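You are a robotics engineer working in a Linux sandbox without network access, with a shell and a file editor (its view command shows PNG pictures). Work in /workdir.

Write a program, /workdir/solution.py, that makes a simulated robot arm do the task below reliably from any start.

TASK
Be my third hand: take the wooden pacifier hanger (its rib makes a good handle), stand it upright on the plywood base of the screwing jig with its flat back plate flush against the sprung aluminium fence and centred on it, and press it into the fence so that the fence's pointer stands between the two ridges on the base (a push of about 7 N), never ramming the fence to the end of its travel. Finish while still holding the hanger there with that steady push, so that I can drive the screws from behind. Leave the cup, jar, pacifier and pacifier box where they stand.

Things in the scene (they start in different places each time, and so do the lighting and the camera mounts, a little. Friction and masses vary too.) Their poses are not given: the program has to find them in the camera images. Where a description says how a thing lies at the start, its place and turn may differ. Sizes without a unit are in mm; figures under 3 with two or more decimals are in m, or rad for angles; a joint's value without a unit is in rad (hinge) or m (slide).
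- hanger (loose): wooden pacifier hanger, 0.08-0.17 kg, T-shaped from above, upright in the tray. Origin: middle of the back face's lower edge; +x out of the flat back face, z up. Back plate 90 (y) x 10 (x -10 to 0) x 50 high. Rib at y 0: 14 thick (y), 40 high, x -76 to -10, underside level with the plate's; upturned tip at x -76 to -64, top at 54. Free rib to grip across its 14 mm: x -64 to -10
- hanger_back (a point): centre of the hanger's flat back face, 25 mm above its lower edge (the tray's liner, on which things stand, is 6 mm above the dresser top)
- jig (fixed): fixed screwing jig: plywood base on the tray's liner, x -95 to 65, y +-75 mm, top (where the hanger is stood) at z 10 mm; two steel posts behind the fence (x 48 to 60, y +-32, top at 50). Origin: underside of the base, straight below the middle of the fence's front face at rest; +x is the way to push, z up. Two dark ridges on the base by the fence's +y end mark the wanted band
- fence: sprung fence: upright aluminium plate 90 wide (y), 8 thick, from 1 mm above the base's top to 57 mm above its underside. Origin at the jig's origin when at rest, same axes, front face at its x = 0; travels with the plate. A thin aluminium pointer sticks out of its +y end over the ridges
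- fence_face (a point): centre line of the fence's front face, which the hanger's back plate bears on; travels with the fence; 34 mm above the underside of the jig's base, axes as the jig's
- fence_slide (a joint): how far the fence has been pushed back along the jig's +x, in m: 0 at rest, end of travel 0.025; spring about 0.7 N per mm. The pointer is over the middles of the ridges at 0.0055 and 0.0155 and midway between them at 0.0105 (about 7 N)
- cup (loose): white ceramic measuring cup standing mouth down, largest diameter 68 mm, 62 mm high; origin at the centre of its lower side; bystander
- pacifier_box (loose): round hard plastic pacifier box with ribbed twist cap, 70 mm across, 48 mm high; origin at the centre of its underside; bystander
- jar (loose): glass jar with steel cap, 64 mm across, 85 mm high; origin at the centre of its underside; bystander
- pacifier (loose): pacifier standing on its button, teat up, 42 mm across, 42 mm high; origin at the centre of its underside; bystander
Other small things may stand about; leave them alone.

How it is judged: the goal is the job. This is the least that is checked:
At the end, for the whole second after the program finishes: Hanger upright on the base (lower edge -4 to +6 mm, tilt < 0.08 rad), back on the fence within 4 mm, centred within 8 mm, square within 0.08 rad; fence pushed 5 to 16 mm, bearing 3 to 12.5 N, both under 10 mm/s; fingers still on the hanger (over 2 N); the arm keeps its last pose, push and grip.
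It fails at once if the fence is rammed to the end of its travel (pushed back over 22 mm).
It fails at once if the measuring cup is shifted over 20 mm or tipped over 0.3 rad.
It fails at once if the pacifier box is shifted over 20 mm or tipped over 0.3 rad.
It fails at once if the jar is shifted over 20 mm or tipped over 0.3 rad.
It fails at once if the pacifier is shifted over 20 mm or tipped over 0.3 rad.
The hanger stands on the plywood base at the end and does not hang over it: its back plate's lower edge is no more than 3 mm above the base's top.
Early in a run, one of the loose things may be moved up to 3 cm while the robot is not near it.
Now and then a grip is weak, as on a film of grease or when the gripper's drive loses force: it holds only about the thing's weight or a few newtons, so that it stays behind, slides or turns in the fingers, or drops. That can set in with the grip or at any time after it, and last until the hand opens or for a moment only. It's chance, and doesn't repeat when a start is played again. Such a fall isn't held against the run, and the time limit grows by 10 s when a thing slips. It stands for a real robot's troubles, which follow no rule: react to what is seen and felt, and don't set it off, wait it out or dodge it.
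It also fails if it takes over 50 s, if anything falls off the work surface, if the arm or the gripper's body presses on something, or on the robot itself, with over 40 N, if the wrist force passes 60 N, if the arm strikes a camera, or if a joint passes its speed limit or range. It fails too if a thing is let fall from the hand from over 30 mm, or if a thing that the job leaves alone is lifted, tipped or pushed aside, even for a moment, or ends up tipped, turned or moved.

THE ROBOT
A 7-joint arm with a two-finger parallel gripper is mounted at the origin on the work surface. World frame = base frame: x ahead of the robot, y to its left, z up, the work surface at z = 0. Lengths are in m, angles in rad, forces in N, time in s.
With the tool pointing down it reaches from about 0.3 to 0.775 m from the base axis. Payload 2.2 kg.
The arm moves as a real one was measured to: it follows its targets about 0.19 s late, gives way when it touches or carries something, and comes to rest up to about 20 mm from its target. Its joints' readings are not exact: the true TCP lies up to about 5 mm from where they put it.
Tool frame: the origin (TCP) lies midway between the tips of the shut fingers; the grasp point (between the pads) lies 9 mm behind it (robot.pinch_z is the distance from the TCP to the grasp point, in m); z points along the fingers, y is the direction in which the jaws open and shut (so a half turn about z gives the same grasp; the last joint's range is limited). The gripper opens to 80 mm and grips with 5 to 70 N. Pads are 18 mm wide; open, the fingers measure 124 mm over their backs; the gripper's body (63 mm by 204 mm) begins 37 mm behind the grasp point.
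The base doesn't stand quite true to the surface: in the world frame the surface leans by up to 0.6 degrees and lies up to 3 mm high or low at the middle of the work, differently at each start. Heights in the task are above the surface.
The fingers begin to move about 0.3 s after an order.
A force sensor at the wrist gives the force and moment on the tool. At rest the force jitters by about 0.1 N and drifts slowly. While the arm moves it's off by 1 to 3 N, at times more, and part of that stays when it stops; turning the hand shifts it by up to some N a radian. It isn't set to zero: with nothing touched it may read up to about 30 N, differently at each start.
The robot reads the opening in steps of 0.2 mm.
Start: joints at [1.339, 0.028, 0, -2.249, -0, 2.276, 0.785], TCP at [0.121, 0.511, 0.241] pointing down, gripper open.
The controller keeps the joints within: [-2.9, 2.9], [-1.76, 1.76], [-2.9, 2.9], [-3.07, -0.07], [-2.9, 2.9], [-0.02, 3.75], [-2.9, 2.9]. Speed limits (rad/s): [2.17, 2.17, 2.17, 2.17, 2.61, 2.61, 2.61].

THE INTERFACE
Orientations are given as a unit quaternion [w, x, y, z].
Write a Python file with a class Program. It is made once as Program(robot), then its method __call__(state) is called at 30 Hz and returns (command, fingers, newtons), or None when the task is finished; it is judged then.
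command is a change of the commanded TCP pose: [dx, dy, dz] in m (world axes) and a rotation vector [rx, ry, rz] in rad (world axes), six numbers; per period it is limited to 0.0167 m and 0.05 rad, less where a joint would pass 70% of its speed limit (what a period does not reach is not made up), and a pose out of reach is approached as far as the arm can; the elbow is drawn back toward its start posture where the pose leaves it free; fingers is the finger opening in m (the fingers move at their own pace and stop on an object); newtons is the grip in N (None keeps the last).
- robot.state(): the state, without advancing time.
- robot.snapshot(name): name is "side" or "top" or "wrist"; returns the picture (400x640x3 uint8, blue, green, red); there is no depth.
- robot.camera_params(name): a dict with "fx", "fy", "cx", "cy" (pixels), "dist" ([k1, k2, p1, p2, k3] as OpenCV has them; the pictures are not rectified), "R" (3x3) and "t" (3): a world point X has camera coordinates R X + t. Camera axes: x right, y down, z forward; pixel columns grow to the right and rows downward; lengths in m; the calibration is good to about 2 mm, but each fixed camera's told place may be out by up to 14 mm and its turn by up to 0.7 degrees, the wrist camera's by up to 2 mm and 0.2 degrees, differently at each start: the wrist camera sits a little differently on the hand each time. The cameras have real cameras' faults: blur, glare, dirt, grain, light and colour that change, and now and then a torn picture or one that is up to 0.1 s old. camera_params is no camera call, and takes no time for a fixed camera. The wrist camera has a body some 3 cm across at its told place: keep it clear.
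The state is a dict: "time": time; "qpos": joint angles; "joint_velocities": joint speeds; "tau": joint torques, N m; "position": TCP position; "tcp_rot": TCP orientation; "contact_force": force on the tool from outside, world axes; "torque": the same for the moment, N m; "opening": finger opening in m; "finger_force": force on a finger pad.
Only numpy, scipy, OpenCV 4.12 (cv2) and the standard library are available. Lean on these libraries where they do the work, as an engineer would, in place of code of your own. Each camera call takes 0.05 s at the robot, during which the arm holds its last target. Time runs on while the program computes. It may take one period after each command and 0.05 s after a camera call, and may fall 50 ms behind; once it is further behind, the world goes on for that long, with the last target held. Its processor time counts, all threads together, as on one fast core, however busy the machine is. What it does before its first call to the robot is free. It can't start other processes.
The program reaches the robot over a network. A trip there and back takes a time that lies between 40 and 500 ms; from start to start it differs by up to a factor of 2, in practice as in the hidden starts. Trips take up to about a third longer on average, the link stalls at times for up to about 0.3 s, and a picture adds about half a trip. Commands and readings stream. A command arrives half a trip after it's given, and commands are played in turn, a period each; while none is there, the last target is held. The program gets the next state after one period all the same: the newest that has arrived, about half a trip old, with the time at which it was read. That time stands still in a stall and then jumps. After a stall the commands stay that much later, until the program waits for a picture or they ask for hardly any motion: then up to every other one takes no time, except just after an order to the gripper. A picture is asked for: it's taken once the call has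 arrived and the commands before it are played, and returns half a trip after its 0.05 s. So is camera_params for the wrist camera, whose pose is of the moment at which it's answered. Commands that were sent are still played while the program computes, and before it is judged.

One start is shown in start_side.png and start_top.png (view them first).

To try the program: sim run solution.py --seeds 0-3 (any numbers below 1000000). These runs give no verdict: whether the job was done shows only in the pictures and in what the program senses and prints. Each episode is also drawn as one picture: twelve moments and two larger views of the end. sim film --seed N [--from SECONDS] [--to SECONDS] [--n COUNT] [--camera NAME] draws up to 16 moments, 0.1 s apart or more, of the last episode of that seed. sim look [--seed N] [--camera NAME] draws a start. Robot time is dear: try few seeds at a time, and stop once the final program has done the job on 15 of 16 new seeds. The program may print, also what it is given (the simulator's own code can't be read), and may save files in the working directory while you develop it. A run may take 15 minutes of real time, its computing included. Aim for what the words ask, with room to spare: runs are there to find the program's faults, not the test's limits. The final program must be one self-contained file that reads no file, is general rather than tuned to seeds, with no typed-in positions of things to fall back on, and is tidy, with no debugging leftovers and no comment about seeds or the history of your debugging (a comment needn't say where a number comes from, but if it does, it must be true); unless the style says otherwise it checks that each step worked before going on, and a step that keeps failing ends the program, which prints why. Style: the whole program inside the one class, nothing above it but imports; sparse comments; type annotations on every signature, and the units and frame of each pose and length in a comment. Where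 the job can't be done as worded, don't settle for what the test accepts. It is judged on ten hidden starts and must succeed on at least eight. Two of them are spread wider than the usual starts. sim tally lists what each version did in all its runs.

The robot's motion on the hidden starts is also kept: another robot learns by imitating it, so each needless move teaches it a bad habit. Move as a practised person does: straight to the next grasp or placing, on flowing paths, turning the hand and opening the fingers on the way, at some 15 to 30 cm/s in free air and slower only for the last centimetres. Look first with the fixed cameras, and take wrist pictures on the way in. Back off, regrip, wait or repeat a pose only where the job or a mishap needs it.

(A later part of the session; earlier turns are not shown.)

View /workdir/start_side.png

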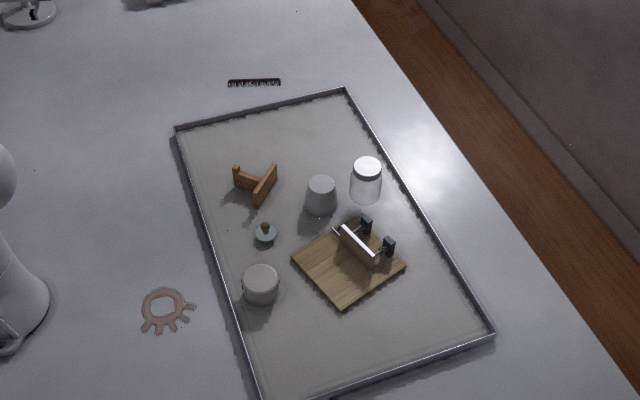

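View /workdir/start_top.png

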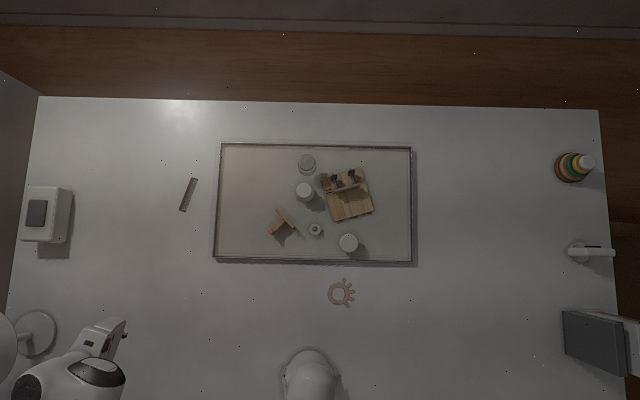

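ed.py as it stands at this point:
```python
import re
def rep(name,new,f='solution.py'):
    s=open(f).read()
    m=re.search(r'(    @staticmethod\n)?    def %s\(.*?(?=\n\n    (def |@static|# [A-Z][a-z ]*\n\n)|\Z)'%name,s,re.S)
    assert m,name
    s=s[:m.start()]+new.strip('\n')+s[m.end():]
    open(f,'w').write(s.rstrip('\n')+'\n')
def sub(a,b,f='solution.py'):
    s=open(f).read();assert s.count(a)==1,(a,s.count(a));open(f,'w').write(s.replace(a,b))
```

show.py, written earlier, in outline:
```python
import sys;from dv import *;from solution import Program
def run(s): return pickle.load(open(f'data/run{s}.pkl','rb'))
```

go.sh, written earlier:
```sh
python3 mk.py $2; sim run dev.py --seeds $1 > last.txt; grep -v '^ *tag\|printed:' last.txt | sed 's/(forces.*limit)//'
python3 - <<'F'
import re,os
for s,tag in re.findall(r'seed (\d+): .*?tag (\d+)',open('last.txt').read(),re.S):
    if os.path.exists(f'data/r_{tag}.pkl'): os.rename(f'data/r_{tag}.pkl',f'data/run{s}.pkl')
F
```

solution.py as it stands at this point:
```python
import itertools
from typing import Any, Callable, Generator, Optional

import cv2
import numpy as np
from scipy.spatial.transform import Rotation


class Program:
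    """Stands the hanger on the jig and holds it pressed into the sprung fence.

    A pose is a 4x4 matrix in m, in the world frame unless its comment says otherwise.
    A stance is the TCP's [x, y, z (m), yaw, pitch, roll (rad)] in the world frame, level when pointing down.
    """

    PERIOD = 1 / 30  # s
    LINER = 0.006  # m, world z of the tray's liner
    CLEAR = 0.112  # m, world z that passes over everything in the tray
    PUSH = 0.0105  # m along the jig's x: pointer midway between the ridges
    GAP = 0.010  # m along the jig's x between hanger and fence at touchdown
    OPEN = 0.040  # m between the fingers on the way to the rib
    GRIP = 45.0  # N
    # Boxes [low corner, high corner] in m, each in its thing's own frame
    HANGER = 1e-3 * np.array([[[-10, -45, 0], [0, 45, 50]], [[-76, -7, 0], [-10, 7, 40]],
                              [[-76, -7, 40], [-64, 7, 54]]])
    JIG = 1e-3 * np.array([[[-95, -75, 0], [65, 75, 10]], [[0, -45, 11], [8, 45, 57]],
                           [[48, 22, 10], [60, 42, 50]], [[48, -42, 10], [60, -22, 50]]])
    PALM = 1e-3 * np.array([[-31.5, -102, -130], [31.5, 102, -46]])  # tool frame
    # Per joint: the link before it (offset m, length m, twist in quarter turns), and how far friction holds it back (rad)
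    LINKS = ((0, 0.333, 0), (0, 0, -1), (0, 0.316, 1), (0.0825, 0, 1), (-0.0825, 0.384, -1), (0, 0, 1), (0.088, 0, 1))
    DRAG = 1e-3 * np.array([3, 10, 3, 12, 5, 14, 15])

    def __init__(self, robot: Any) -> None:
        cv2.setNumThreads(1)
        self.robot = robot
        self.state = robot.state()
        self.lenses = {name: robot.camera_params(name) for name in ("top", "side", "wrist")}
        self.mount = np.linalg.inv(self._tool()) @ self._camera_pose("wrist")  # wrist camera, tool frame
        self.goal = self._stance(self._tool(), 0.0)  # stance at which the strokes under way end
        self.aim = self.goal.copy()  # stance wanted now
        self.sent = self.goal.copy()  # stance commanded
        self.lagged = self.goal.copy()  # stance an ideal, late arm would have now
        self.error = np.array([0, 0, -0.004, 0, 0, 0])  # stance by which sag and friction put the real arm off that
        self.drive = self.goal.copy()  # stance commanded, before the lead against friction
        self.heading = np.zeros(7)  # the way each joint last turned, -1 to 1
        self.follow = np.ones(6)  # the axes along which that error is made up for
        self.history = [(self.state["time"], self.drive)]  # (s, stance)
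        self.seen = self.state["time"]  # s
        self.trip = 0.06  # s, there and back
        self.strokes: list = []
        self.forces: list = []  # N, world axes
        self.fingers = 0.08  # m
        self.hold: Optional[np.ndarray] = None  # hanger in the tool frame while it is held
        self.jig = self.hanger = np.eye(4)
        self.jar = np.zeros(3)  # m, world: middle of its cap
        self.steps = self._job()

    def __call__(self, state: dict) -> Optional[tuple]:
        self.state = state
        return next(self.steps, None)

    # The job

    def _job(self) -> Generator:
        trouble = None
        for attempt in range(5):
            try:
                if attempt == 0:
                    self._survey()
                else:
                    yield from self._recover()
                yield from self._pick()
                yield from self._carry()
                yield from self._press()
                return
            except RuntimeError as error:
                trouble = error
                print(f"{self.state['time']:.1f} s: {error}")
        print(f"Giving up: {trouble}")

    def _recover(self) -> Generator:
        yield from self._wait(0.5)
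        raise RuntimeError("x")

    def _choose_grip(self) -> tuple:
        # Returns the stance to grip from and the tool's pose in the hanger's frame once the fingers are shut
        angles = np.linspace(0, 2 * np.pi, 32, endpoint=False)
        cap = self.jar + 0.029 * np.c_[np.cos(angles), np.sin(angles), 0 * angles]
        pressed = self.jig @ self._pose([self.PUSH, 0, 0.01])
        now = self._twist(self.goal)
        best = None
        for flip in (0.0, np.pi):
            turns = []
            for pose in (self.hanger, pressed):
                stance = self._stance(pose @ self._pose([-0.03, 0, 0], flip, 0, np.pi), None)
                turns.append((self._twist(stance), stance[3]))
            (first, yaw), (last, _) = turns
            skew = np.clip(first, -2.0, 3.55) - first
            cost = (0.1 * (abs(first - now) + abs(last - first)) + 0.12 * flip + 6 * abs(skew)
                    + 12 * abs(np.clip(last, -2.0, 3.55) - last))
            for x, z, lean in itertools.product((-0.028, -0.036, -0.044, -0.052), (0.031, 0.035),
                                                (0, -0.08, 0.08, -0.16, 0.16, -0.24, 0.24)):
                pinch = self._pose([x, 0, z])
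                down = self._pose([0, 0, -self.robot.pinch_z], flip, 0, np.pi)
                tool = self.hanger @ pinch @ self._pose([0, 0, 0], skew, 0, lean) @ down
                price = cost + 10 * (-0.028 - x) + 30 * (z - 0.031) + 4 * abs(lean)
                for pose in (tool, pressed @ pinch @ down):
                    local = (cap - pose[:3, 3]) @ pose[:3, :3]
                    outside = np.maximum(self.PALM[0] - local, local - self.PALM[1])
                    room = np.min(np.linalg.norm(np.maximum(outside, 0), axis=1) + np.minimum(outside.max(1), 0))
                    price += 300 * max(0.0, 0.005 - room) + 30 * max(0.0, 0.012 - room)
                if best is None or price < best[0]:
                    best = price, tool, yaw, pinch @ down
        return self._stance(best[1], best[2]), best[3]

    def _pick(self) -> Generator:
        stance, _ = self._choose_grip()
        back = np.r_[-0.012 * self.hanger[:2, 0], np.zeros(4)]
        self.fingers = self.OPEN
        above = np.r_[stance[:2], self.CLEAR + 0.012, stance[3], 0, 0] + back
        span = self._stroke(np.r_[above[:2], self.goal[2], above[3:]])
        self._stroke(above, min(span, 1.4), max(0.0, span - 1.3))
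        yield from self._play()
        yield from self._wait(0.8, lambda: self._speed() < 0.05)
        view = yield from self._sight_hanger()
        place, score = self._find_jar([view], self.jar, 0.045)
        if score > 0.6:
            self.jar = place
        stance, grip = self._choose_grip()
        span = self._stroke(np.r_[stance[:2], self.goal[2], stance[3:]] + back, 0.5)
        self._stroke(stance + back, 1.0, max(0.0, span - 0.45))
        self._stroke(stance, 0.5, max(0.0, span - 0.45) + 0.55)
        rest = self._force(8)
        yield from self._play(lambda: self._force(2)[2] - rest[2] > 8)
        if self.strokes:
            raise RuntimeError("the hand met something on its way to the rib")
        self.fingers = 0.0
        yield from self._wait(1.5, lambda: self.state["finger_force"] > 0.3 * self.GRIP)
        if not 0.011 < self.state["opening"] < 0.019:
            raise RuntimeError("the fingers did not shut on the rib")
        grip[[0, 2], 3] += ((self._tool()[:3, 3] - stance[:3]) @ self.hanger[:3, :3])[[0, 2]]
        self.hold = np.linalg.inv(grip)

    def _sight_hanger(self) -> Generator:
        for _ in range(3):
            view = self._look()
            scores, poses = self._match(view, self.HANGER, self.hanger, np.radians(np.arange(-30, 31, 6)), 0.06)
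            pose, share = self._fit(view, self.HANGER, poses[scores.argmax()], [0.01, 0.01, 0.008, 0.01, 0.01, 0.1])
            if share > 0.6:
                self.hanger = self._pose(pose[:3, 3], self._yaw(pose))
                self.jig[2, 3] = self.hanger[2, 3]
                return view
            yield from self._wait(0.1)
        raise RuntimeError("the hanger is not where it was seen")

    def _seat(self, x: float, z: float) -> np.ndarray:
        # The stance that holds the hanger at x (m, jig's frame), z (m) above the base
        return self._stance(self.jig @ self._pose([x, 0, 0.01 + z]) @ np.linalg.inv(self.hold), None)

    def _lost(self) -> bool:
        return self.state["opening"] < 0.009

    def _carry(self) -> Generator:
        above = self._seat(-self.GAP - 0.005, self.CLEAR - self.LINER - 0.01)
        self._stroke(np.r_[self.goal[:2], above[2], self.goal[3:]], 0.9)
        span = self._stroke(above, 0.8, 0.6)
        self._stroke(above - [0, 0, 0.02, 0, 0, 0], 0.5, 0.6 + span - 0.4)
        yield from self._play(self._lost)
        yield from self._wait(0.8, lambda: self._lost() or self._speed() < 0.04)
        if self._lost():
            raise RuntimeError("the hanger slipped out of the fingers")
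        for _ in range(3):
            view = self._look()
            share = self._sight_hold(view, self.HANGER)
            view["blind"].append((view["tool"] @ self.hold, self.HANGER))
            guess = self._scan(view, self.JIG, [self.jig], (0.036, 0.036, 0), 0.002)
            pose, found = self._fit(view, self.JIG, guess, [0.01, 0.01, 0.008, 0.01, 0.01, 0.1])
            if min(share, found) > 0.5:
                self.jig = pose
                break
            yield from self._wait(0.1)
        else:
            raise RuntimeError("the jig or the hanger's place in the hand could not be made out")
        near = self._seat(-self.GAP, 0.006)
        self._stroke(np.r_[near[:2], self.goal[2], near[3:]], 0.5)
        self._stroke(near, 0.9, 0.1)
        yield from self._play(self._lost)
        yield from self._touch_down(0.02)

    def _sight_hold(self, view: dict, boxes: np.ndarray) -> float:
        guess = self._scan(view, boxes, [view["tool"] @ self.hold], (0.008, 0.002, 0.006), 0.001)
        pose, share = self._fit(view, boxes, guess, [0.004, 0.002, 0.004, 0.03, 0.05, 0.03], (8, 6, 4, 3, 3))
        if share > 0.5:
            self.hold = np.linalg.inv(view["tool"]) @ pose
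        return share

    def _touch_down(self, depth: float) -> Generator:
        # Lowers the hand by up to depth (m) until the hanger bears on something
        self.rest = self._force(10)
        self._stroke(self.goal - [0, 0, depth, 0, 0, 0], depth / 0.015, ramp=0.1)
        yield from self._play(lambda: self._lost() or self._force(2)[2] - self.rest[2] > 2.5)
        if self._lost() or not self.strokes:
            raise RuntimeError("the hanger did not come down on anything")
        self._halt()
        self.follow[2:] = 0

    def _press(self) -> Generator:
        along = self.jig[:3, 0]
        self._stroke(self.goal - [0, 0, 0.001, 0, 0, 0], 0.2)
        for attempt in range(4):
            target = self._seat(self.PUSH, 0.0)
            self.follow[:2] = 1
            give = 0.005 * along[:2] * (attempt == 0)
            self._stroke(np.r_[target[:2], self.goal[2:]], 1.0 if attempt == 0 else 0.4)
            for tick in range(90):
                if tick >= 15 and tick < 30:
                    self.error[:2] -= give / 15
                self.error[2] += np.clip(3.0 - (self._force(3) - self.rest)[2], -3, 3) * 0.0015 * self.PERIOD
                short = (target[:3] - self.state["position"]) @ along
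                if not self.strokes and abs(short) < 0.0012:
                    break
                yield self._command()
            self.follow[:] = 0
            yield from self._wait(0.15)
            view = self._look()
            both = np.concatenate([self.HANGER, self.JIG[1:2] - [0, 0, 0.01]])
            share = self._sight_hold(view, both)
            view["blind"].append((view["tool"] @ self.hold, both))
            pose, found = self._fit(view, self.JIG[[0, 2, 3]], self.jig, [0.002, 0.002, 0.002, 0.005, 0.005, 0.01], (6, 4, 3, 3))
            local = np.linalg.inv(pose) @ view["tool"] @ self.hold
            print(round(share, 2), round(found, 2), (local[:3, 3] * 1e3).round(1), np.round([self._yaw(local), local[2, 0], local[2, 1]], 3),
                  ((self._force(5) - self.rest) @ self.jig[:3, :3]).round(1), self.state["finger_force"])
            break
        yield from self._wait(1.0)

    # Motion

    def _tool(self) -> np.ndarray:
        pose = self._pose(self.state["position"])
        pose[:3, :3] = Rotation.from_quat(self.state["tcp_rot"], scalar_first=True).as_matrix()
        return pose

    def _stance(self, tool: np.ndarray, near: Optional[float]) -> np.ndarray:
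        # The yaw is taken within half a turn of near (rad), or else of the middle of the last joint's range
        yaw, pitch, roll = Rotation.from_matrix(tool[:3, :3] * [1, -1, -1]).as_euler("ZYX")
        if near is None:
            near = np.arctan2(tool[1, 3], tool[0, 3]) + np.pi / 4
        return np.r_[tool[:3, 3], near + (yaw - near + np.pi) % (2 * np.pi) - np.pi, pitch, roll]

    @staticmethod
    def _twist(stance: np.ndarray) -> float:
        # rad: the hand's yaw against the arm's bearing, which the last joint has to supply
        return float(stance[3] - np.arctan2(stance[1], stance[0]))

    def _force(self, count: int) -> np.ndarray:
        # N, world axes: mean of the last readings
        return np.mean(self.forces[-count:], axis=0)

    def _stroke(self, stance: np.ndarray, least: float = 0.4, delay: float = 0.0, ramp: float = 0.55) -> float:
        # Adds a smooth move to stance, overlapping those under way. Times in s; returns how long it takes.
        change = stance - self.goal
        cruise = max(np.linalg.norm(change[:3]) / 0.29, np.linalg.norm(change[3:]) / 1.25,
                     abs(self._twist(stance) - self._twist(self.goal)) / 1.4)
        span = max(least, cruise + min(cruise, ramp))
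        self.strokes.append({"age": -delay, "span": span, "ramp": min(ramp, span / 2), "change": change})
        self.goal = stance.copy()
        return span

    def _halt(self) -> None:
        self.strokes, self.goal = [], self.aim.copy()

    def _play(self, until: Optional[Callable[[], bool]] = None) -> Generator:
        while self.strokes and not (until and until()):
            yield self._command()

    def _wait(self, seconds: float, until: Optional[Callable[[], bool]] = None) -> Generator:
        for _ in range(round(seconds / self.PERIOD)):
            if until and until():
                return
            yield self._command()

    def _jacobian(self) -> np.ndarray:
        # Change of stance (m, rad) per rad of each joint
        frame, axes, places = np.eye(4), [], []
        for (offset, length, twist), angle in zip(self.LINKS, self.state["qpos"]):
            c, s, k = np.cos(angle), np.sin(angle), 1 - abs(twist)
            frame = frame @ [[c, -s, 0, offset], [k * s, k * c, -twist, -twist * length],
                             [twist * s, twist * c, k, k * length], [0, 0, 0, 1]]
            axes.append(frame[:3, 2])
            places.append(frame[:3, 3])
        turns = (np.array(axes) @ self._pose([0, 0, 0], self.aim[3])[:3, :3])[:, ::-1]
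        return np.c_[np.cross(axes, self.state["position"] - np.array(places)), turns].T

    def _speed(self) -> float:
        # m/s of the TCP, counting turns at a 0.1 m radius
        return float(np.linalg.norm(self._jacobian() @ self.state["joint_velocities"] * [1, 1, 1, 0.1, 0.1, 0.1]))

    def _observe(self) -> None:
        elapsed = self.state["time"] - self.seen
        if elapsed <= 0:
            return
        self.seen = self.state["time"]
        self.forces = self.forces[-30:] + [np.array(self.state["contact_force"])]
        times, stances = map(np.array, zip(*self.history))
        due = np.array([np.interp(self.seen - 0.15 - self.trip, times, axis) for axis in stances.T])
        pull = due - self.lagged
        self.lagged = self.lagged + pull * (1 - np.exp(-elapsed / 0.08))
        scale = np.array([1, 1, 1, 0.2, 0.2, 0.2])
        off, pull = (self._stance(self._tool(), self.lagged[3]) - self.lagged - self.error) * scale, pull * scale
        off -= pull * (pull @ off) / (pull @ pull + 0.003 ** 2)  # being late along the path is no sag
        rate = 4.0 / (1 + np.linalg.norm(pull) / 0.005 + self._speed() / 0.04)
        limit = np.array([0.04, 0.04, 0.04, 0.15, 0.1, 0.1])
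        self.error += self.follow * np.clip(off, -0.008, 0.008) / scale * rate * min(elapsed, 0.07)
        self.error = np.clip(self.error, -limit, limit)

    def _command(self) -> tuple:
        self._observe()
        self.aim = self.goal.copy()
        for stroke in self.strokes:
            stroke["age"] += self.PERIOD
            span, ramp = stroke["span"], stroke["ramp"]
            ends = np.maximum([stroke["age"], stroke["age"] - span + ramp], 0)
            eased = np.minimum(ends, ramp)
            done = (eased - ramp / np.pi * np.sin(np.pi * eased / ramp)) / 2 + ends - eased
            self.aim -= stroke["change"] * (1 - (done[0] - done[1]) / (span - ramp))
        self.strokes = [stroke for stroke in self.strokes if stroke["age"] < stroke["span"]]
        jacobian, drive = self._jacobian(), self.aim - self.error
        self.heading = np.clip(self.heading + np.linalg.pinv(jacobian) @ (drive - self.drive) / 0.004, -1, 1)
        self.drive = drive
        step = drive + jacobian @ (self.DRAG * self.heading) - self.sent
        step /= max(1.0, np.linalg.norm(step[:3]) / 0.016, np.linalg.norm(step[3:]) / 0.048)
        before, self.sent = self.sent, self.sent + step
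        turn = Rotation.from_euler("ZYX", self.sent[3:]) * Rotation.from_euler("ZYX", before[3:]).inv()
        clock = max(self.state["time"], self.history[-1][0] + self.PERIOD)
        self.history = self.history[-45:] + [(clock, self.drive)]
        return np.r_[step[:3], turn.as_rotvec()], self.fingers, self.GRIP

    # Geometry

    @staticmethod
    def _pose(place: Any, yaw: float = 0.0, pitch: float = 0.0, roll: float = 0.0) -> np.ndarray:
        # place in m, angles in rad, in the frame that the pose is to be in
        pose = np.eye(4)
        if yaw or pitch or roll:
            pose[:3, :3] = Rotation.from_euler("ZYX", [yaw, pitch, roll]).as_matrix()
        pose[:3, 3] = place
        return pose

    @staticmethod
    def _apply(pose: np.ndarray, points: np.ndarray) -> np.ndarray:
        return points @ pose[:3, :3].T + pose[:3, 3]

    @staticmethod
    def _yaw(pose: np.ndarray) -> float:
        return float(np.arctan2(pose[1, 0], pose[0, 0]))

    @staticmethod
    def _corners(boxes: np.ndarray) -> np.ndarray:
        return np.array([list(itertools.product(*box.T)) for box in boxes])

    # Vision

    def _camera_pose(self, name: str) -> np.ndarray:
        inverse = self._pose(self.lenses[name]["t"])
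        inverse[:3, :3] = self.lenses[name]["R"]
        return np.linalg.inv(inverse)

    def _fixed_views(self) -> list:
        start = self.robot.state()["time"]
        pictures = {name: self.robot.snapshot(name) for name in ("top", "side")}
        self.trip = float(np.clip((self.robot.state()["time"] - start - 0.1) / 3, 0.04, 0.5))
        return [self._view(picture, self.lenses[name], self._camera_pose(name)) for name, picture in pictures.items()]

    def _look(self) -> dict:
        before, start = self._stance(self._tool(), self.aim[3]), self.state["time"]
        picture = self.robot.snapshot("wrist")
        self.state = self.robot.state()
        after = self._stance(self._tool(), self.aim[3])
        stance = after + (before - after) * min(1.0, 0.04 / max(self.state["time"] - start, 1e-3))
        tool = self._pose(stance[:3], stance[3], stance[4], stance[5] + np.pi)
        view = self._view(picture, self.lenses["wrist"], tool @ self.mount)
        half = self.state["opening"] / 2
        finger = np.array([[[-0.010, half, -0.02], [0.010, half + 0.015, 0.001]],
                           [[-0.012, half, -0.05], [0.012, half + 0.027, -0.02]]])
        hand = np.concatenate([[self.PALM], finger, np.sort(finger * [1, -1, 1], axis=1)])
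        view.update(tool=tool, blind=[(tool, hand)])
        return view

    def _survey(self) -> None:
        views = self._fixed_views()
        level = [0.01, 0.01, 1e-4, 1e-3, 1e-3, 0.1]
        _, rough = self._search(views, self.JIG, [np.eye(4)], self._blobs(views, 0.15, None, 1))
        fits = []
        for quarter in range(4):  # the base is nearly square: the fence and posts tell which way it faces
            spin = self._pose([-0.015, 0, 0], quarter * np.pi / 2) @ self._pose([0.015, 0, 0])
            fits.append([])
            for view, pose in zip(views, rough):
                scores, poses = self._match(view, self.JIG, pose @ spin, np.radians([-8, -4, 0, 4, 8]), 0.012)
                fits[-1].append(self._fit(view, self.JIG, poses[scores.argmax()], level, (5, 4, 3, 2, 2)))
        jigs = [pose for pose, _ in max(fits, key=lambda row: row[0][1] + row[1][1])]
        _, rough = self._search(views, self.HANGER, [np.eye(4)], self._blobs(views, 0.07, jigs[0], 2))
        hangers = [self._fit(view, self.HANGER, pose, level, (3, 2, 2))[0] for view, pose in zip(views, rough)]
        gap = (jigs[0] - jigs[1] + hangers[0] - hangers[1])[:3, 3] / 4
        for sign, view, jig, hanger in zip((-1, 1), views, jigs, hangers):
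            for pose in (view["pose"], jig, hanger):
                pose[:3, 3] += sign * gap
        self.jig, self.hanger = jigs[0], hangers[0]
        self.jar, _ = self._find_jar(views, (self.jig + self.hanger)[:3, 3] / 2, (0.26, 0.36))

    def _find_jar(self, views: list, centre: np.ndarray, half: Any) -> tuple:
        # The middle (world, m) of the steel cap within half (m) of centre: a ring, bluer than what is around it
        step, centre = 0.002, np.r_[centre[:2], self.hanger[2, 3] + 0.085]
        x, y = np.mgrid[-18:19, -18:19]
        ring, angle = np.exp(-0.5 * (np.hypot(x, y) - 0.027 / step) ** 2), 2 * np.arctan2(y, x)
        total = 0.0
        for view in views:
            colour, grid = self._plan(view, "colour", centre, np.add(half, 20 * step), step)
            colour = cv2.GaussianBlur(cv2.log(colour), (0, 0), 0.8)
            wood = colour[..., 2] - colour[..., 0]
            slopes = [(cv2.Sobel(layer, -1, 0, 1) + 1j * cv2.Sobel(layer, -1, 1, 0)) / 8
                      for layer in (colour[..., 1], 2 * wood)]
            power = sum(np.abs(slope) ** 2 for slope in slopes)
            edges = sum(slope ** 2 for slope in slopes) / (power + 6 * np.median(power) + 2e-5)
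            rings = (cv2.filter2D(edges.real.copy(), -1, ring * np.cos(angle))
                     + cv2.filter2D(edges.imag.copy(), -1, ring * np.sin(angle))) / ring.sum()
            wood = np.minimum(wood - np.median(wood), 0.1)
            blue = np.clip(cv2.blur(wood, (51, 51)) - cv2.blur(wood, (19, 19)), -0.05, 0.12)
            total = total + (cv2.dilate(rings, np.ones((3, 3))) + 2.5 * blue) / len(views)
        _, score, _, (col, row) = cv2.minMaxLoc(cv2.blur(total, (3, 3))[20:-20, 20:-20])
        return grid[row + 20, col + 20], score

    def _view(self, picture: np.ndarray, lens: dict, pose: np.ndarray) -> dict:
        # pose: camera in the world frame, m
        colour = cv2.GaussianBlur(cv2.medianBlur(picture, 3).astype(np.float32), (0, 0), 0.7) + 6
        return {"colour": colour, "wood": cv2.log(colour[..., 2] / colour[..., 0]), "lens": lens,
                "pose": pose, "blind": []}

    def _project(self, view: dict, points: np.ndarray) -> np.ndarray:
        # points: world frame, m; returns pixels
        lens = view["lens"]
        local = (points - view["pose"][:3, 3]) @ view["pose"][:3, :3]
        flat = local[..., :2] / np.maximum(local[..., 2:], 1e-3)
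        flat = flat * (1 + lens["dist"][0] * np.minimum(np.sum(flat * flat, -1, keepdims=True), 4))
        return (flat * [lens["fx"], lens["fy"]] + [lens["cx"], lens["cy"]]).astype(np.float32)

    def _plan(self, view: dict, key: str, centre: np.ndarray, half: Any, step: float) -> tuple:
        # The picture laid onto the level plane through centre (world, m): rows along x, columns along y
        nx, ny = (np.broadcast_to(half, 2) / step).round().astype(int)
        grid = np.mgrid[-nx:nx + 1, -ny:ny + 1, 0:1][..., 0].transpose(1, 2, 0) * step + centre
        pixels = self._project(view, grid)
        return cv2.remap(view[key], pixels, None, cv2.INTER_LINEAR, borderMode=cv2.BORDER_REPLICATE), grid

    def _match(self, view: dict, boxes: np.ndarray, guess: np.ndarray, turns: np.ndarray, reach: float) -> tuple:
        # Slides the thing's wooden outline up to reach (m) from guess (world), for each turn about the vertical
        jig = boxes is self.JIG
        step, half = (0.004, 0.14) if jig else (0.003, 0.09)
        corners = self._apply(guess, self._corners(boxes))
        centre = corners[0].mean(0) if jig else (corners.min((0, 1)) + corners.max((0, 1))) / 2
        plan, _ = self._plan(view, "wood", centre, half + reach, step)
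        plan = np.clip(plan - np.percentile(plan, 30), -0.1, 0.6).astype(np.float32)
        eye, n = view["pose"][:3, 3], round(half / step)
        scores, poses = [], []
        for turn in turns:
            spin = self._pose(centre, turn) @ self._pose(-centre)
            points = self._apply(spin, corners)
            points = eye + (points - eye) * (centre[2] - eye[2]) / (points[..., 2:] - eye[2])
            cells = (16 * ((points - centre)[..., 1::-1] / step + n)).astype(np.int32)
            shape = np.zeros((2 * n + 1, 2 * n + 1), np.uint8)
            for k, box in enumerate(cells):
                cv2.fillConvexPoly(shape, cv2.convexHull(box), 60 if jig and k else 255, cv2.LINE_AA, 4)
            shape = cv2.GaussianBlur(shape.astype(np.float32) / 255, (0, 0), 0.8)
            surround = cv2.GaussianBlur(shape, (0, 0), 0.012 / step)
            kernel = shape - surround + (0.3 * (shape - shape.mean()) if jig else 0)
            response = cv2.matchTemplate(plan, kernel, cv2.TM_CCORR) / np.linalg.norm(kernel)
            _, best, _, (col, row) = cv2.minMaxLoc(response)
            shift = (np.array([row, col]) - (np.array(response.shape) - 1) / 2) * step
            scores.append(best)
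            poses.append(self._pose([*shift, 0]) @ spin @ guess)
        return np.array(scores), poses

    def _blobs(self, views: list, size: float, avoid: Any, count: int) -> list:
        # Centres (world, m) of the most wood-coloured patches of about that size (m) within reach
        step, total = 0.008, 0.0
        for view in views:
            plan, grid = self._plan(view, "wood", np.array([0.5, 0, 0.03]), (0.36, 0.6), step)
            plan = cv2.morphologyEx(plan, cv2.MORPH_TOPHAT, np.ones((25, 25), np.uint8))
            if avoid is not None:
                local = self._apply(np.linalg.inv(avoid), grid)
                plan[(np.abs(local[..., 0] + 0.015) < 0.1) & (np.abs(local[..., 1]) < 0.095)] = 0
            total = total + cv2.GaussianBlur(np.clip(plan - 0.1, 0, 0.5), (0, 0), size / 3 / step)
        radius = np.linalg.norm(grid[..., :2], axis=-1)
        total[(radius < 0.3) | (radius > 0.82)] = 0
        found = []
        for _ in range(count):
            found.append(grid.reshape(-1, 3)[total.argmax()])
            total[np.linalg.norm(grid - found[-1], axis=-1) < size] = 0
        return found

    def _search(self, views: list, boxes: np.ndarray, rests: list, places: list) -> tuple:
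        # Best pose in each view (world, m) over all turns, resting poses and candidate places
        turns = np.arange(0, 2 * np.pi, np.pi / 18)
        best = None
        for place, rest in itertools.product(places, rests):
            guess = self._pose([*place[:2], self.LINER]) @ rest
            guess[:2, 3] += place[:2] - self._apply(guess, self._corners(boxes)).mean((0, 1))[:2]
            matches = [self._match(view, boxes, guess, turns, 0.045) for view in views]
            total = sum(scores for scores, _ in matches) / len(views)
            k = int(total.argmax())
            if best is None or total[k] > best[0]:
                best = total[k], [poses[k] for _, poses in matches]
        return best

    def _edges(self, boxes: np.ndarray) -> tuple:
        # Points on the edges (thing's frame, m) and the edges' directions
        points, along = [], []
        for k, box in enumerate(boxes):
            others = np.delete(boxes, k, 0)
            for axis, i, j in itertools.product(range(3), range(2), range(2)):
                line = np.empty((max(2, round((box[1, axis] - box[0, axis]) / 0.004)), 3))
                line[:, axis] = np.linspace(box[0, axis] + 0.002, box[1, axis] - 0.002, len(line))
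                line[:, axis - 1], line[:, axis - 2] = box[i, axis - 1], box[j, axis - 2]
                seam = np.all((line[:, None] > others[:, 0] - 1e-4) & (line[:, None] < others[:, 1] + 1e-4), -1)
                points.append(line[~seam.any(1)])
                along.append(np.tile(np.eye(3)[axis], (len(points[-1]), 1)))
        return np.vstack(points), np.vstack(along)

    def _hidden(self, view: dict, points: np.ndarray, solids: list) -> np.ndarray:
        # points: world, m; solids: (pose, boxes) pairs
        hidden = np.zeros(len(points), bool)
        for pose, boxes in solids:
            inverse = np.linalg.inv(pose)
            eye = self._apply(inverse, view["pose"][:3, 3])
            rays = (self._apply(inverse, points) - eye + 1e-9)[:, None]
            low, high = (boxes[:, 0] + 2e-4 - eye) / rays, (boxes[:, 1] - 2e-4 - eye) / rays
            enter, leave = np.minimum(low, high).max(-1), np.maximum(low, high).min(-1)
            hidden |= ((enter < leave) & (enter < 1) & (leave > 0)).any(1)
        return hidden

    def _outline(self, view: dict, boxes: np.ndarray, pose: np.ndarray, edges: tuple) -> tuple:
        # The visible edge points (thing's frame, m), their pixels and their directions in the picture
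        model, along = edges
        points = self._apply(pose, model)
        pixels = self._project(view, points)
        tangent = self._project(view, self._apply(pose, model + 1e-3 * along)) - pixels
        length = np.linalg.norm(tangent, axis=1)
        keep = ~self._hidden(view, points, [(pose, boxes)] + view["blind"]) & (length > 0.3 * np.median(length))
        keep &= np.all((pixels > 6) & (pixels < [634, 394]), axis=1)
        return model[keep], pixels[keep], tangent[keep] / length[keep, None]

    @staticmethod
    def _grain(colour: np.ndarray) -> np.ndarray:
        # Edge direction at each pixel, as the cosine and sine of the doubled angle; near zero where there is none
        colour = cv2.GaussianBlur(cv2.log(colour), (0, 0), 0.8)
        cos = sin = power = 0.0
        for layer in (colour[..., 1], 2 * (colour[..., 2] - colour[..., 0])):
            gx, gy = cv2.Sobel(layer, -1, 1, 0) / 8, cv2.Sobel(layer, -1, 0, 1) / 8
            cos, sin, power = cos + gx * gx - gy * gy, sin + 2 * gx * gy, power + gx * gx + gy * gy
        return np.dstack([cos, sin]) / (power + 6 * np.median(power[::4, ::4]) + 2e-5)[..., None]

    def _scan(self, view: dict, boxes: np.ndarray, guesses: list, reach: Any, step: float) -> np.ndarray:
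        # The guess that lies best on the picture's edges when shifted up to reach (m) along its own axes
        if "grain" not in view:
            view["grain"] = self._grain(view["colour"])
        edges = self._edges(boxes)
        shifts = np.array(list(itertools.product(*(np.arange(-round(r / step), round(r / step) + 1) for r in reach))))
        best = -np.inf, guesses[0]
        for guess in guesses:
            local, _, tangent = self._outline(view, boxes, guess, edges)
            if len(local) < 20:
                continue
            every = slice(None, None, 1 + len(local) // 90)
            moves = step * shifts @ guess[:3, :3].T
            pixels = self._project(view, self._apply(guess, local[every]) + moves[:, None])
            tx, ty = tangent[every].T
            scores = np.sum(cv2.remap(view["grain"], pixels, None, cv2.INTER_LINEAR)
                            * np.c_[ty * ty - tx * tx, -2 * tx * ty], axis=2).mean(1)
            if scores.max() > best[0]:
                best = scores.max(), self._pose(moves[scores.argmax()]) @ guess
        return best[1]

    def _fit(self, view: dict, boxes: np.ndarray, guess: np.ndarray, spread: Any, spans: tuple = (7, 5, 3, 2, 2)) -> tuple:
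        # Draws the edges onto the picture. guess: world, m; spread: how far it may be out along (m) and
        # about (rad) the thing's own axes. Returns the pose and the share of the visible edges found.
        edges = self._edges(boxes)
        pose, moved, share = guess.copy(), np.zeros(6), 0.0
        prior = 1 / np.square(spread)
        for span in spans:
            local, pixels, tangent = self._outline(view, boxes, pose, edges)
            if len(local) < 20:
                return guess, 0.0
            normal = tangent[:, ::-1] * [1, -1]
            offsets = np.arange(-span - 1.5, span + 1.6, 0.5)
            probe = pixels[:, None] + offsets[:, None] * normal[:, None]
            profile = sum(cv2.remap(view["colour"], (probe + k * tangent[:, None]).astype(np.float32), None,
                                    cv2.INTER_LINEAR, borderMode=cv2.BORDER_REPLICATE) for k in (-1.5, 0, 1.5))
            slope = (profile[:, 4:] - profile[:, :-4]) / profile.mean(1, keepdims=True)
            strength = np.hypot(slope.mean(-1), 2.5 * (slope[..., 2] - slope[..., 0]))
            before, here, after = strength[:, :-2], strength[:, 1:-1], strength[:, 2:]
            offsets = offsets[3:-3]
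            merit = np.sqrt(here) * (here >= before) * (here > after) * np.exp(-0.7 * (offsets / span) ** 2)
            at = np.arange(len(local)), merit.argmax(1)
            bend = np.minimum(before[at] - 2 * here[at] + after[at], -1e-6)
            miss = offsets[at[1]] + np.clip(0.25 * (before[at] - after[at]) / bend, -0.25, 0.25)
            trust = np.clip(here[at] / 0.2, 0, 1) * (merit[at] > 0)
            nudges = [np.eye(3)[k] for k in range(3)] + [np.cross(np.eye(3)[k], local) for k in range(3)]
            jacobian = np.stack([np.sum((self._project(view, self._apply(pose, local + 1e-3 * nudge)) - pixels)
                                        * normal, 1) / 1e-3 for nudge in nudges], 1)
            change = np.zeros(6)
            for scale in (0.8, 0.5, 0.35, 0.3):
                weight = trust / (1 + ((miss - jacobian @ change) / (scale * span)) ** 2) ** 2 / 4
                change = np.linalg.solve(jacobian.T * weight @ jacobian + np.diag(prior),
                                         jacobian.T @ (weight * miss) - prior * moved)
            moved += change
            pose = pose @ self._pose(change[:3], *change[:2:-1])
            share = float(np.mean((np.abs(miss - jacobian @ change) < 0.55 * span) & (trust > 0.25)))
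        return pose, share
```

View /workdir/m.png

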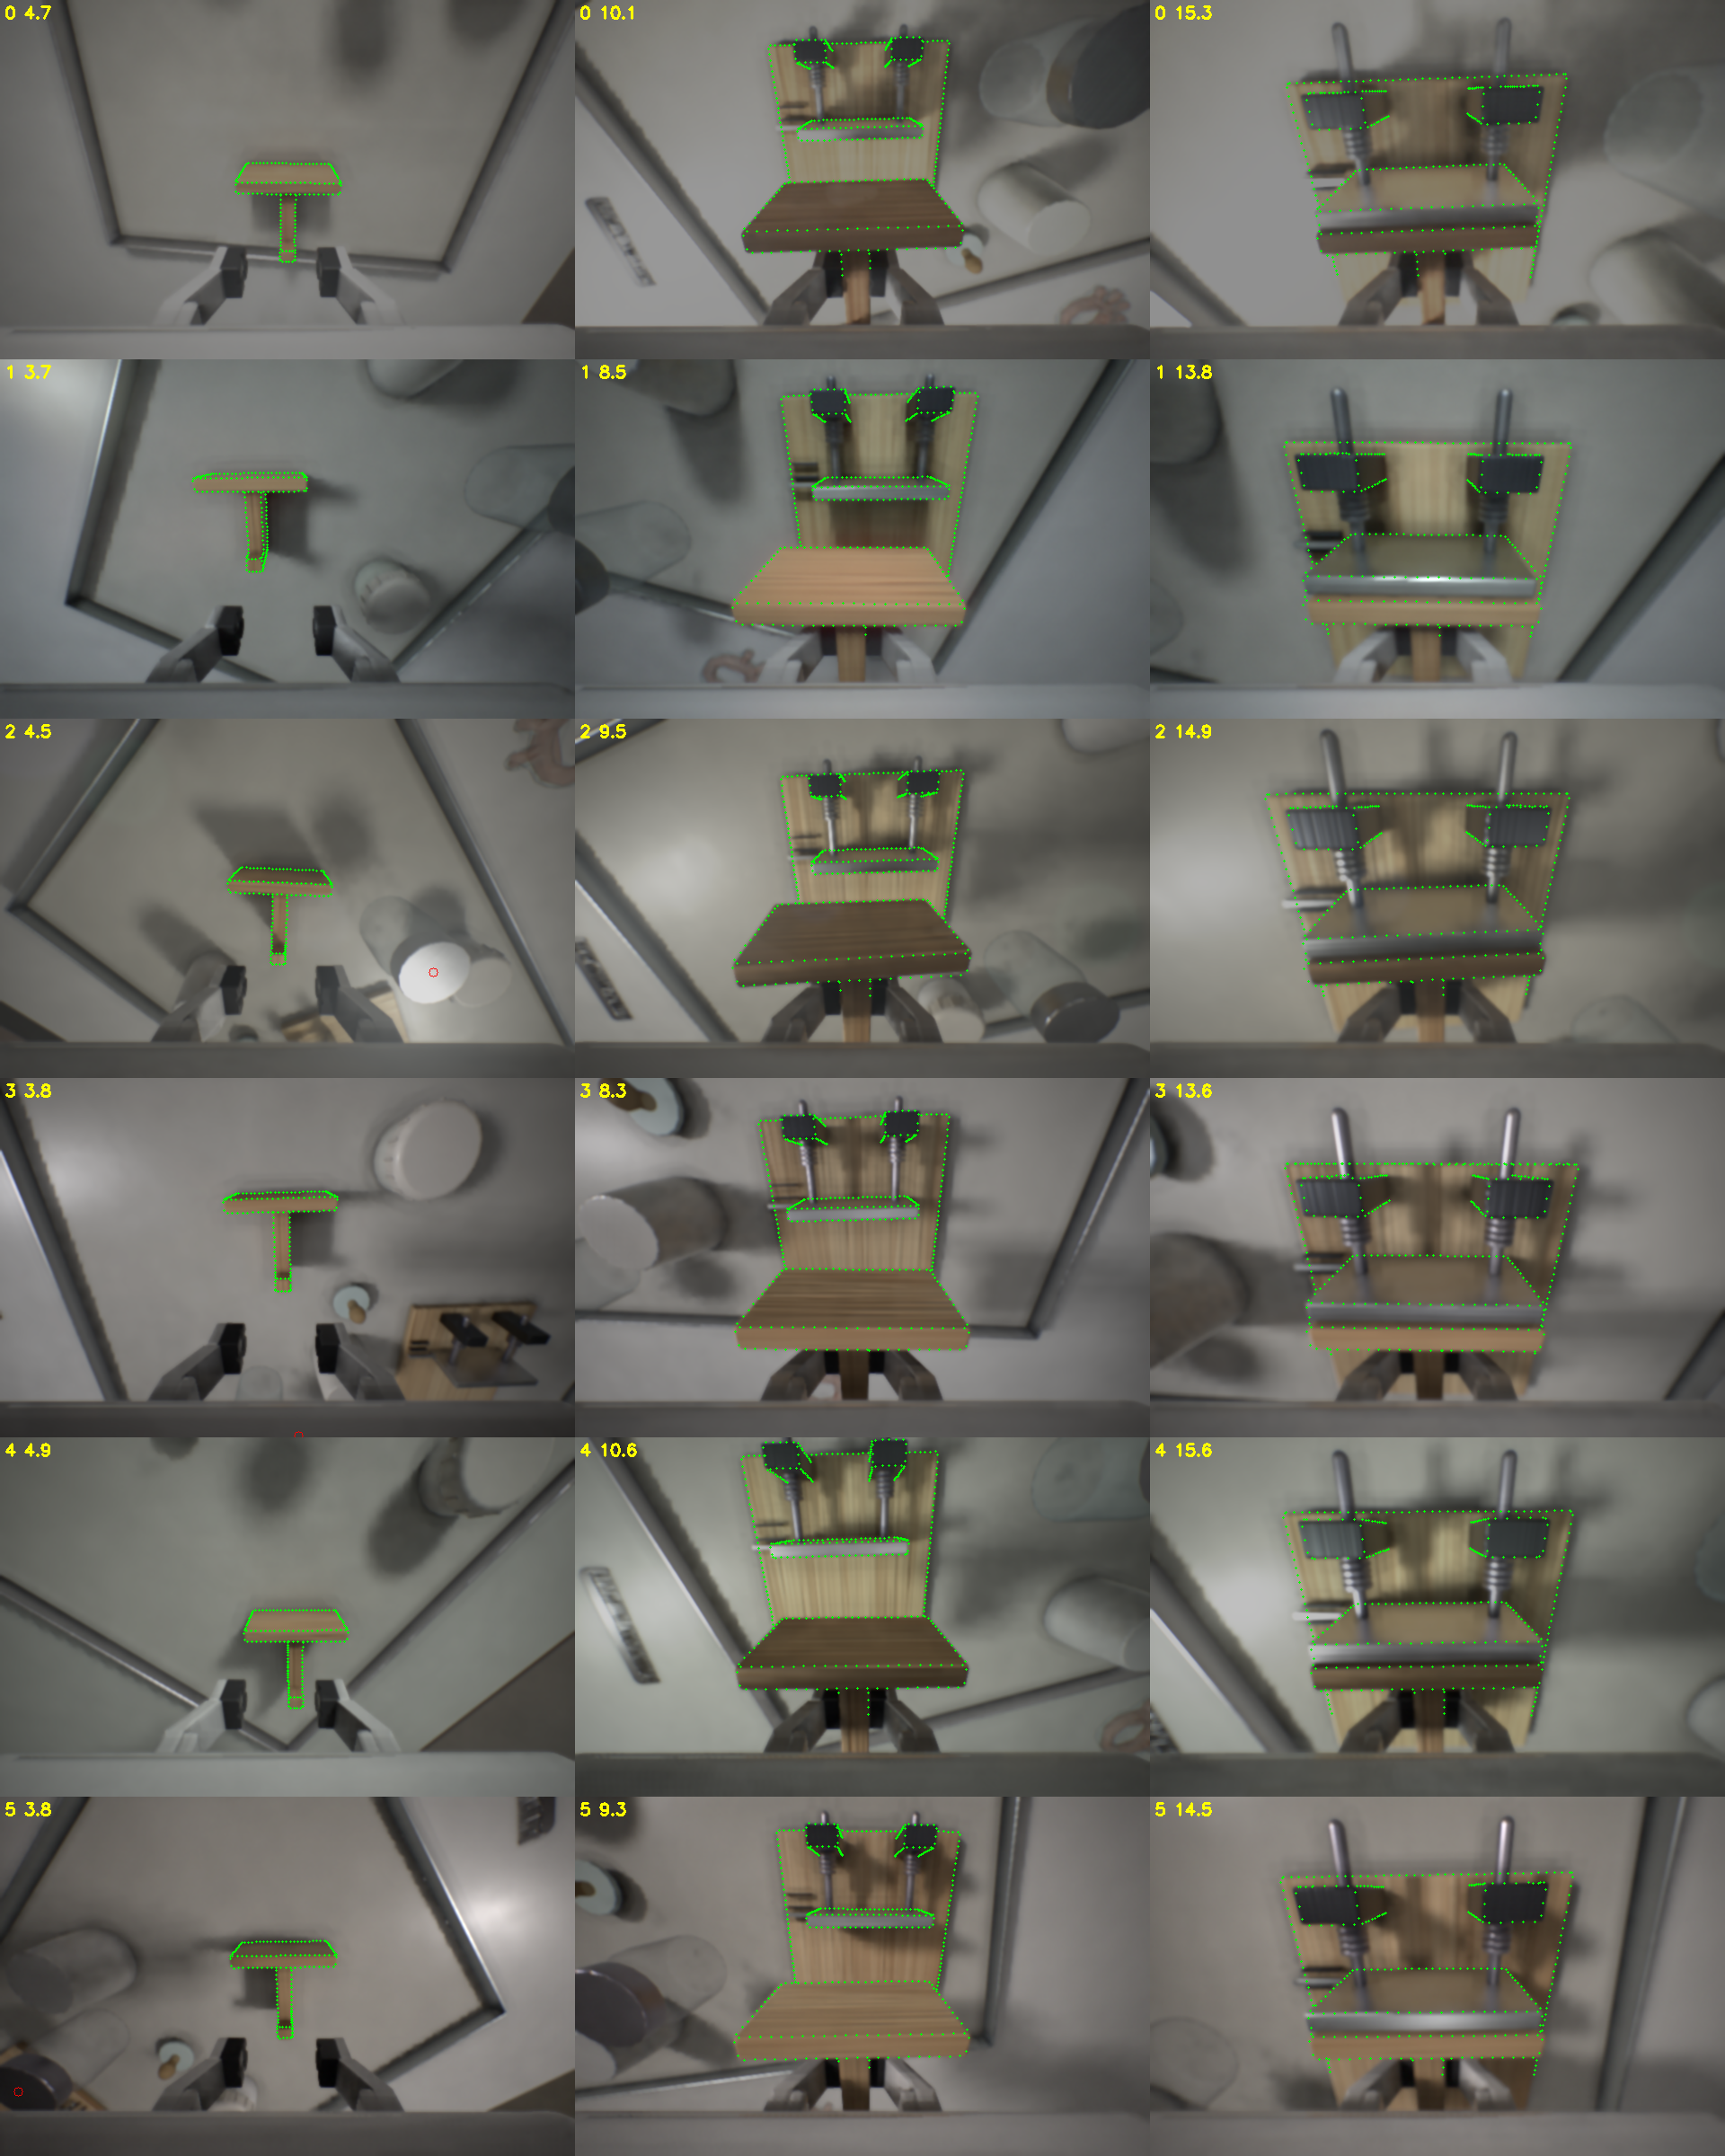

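```bash
cd /workdir; python3 - <<'E'
from ed import *
sub("np.array([3, 10, 3, 12, 5, 14, 15])","np.array([2, 7, 2, 8, 4, 11, 12])")
sub("rate = 4.0 /","rate = 3.0 /")
sub('''        self._stroke(stance + back, 1.0, max(0.0, span - 0.45))
        self._stroke(stance, 0.5, max(0.0, span - 0.45) + 0.55)
''','''        self._stroke(stance + back + [0, 0, 0.014, 0, 0, 0], 0.9, max(0.0, span - 0.45))
        self._stroke(stance, 0.7, max(0.0, span - 0.45) + 0.55)
''')
sub('''        near = self._seat(-self.GAP, 0.006)
        self._stroke(np.r_[near[:2], self.goal[2], near[3:]], 0.5)
        self._stroke(near, 0.9, 0.1)
        yield from self._play(self._lost)
        yield from self._touch_down(0.02)
''','''        yield from self._set_down(self._seat(-self.GAP, 0.0))
''')
rep('_touch_down','''
    def _set_down(self, stance: np.ndarray) -> Generator:
        # Lowers the hanger toward stance, the last of the way slowly, until it bears on something
        self.rest = self._force(6)
        self._stroke(np.r_[stance[:2], self.goal[2], stance[3:]], 0.5)
        span = self._stroke(stance + [0, 0, 0.012, 0, 0, 0], 0.85, 0.1)
        self._stroke(stance - [0, 0, 0.018, 0, 0, 0], 1.6, span - 0.25, 0.2)
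        yield from self._play(lambda: self._lost() or self._force(2)[2] - self.rest[2] > (
            2.5 if self.state["position"][2] < stance[2] + 0.008 else 7.0))
        if self._lost() or not self.strokes:
            raise RuntimeError("the hanger did not come down on anything")
        self._halt()
        self.follow[2:] = 0
''')
sub("        self._stroke(self.goal - [0, 0, 0.001, 0, 0, 0], 0.2)\n","")
sub("give = 0.005","give = 0.012")
sub("if tick >= 15 and tick < 30:\n                    self.error[:2] -= give / 15","if tick >= 15 and tick < 35:\n                    self.error[:2] -= give / 20")
sub("if not self.strokes and abs(short)","if tick > 35 and abs(short)")
sub('''        yield from self._wait(0.5)
        raise RuntimeError("x")''','''        self._halt()
        yield from self._wait(0.5)
        self._look()
        self._fixed_views()
        raise RuntimeError("x")''')
sub("range(5):\n            try","range(2):\n            try")
E
cat > summ.py <<'E'
from show import *
for s in sys.argv[1:]:
    L,V=run(s);o=[s]
    c=[l for l in L if '_carry' in l['ph']]
    if c:
        w=[l for l in L if l['ph'].endswith('_pick/_wait') and l['aim'][2]<.06]
        e=np.array([(l['meas']-l['aim'])[:3]@l['hanger'][:3,:3] for l in w])*1e3
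        o+=['grip err',e[-1],'min',e.min(0),'max',e.max(0)]
        ff=[l['st']['finger_force'] for l in L if l['hold'] is not None][8:];o+=['ff %.1f'%min(ff)]
    q=np.array([l['st']['qpos'] for l in L]);o+=['q7 %.2f %.2f'%(q[:,6].min(),q[:,6].max())]
    ph={}
    for l in L: ph.setdefault(l['ph'].split('/')[0]+('sd' if 'set_d' in l['ph'] else ''),round(l['st']['time'],1))
    print(*o,list(ph.values()))
E
bash go.sh 6-21 | grep -v drawn; python3 summ.py $(seq 6 21)
```

```text
seed 6: ran (17.36 s, 0.42 s of it while the program computed)
  peaks : {'wrist_N': 12.13, 'joint_speed': 0.55}
    0.81 0.88 [10.9 -0.1  9.6] [ 0.001  0.    -0.008] [-9.5 -1.5  7.6] 44.97228562831879
seed 7: ran (15.12 s, 0.42 s of it while the program computed)
  peaks : {'wrist_N': 10.5, 'joint_speed': 0.34}
    0.9 0.81 [10.5 -0.4  9.4] [ 0.003 -0.003  0.   ] [-8.9  0.5  6.2] 45.045729875564575
seed 8: ran (17.11 s, 0.42 s of it while the program computed)
  peaks : {'wrist_N': 14.05, 'joint_speed': 0.55}
    0.75 0.91 [12.4  0.3 10.4] [-0.007  0.014  0.   ] [-10.2  -0.6  10.5] 45.00167727470398
seed 9: ran (14.62 s, 0.41 s of it while the program computed)
  peaks : {'wrist_N': 9.75, 'joint_speed': 0.33}
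    0.85 0.89 [10.3  0.7  9.7] [0.004 0.004 0.009] [-8.7  0.8  4.1] 44.8740953207016
seed 10: ran (17.51 s, 0.32 s of it while the program computed)
  peaks : {'wrist_N': 9.98, 'joint_speed': 0.57}
    0.74 0.83 [11.2  0.5  9.9] [ 0.014 -0.009 -0.005] [-9.9 -0.3  2.8] 44.905659556388855
seed 11: ran (16.94 s, 0.34 s of it while the program computed)
  peaks : {'wrist_N': 10.53, 'joint_speed': 0.62}
    0.87 0.9 [11.2 -0.1  9.7] [ 0.004  0.002 -0.007] [-9.5 -1.5  3.4] 45.08034825325012
seed 12: ran (16.32 s, 0.42 s of it while the program computed)
  peaks : {'wrist_N': 10.23, 'joint_speed': 0.52}
    0.75 0.83 [10.7  0.4  9.6] [-0.009 -0.01   0.001] [-9.9  0.4  4.1] 44.971001744270325
seed 13: ran (15.47 s, 0.42 s of it while the program computed)
  peaks : {'wrist_N': 10.71, 'joint_speed': 0.32}
    0.87 0.86 [10.8  0.4  9.8] [-0.001 -0.     0.002] [-8.8  0.8  4.5] 44.95205283164978
seed 14: ran (15.44 s, 0.4 s of it while the program computed)
  peaks : {'wrist_N': 9.04, 'joint_speed': 0.54}
    0.89 0.94 [10.2 -0.8 11.8] [0.004 0.    0.002] [-7.6  1.2  5.5] 44.9069344997406
seed 15: ran (17.92 s, 0.38 s of it while the program computed)
  peaks : {'wrist_N': 9.73, 'joint_speed': 0.57}
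    0.84 0.85 [10.3  0.4 10.4] [ 0.005 -0.012 -0.007] [-9.  -1.4  3.6] 45.020660161972046
seed 16: ran (15.59 s, 0.44 s of it while the program computed)
  peaks : {'wrist_N': 10.85, 'joint_speed': 0.53}
    0.91 1.0 [12.2 -2.   9.4] [ 0.009 -0.007 -0.017] [-8.8  0.8  7.1] 44.968117475509644
seed 17: ran (9.59 s, 0.4 s of it while the program computed)
  peaks : {'wrist_N': 2.32, 'joint_speed': 0.41}
    7.1 s: the hanger slipped out of the fingers
    7.9 s: x
    Giving up: x
seed 18: ran (16.82 s, 0.41 s of it while the program computed)
  peaks : {'wrist_N': 10.86, 'joint_speed': 0.42}
    0.81 0.89 [11.5 -0.1  9.5] [-0.007  0.004  0.012] [-9.1  0.3  4.1] 45.011242032051086
seed 19: ran (16.14 s, 0.38 s of it while the program computed)
  peaks : {'wrist_N': 10.2, 'joint_speed': 0.54}
    0.9 0.87 [10.3 -0.6  8.7] [-0.    -0.     0.002] [-9.4  1.   3.7] 44.97829020023346
seed 20: ran (14.66 s, 0.4 s of it while the program computed)
  peaks : {'wrist_N': 10.81, 'joint_speed': 0.38}
    0.83 0.92 [11.3  0.7  9.8] [-0.011  0.025  0.004] [-8.9  1.6  6.1] 44.98663365840912
seed 21: ran (16.26 s, 0.35 s of it while the program computed)
  peaks : {'wrist_N': 9.24, 'joint_speed': 0.4}
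    0.82 1.0 [12.2 -0.6  5.1] [ 0.009 -0.015 -0.014] [-7.8 -1.6  4.4] 44.95230495929718
16 run
6 grip err [-0.4 -0.  -4. ] min [-0.4 -0.  -4.1] max [ 2.8  3.8 -2.5] ff 44.9 q7 -1.86 1.15 [0.0, 7.0, 10.6, 12.8, 16.0]
7 grip err [-1.1  0.5  1.2] min [-4.7 -0.3  1.2] max [-0.9  0.6  5. ] ff 45.0 q7 0.61 1.49 [0.0, 6.1, 8.6, 10.5, 13.8]
8 grip err [-0.1  0.1 -4.1] min [-0.1  0.1 -4.1] max [ 3.2  4.6 -2.6] ff 44.9 q7 -1.83 0.83 [0.1, 7.0, 10.3, 12.6, 15.7]
9 grip err [-0.1  0.5  1.1] min [-4.1  0.5  1.1] max [0.2 1.2 4.4] ff 44.8 q7 0.30 0.79 [0.0, 5.8, 7.9, 9.8, 13.3]
10 grip err [ 0.2  0.7 -2.1] min [-6.1  0.7 -3.9] max [2.4 8.3 7.8] ff 44.9 q7 -1.42 1.38 [0.0, 7.0, 10.5, 12.6, 16.1]
11 grip err [-0.6 -0.3 -2.7] min [-1.8 -0.3 -3.8] max [ 0.4  6.8 -1.2] ff 45.0 q7 -1.58 1.34 [0.0, 6.8, 10.1, 12.1, 15.6]
12 grip err [-0.  -0.2 -2. ] min [-0.  -0.2 -3.4] max [ 2.9  5.2 -2. ] ff 45.0 q7 -1.55 0.79 [0.0, 6.0, 9.7, 11.7, 14.9]
13 grip err [-0.4  0.   0.8] min [-5.3  0.   0.8] max [0.3 2.4 4.8] ff 44.9 q7 0.36 0.79 [0.1, 5.9, 8.4, 10.6, 13.9]
14 grip err [-2.8  1.5 -1.8] min [-2.8 -2.7 -4.6] max [ 1.1  1.5 -1.8] ff 44.9 q7 -2.82 0.79 [0.0, 5.7, 9.3, 11.3, 14.1]
15 grip err [-0.3  1.4 -4. ] min [-0.3  1.4 -4.1] max [ 2.5  3.3 -2.2] ff 45.0 q7 -2.05 1.36 [0.1, 6.8, 10.9, 13.1, 16.5]
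16 grip err [-0.7  0.4 -3.1] min [-0.7 -3.6 -3.4] max [ 1.8  0.4 -2. ] ff 44.9 q7 -2.55 0.79 [0.1, 6.1, 9.5, 11.5, 14.2]
17 grip err [-0.6 -0.4  1.7] min [-4.2 -0.4  1.7] max [-0.2  1.9  4.5] ff 0.0 q7 -0.53 0.79 [0.0, 6.3, 7.1, 7.6]
18 grip err [-0.7 -1.1 -2.9] min [-0.7 -1.1 -5.9] max [ 3.4  4.6 -2.9] ff 45.0 q7 -1.40 0.79 [0.0, 6.2, 9.9, 12.0, 15.4]
19 grip err [-2.2  0.6  1.9] min [-5.2 -2.3  1.9] max [-0.4  0.6  4.7] ff 44.9 q7 0.76 2.19 [0.0, 6.2, 8.8, 11.0, 14.8]
20 grip err [-0.1 -0.3  1.2] min [-2.5 -0.3  1.2] max [0.4 1.5 4.1] ff 44.9 q7 -0.76 0.79 [0.0, 6.0, 8.7, 10.6, 13.3]
21 grip err [-0.7  0.5 -3.4] min [-0.7 -3.2 -4.6] max [ 2.8  0.5 -3.4] ff 44.9 q7 -1.81 0.79 [0.0, 6.4, 9.7, 11.9, 14.9]
```

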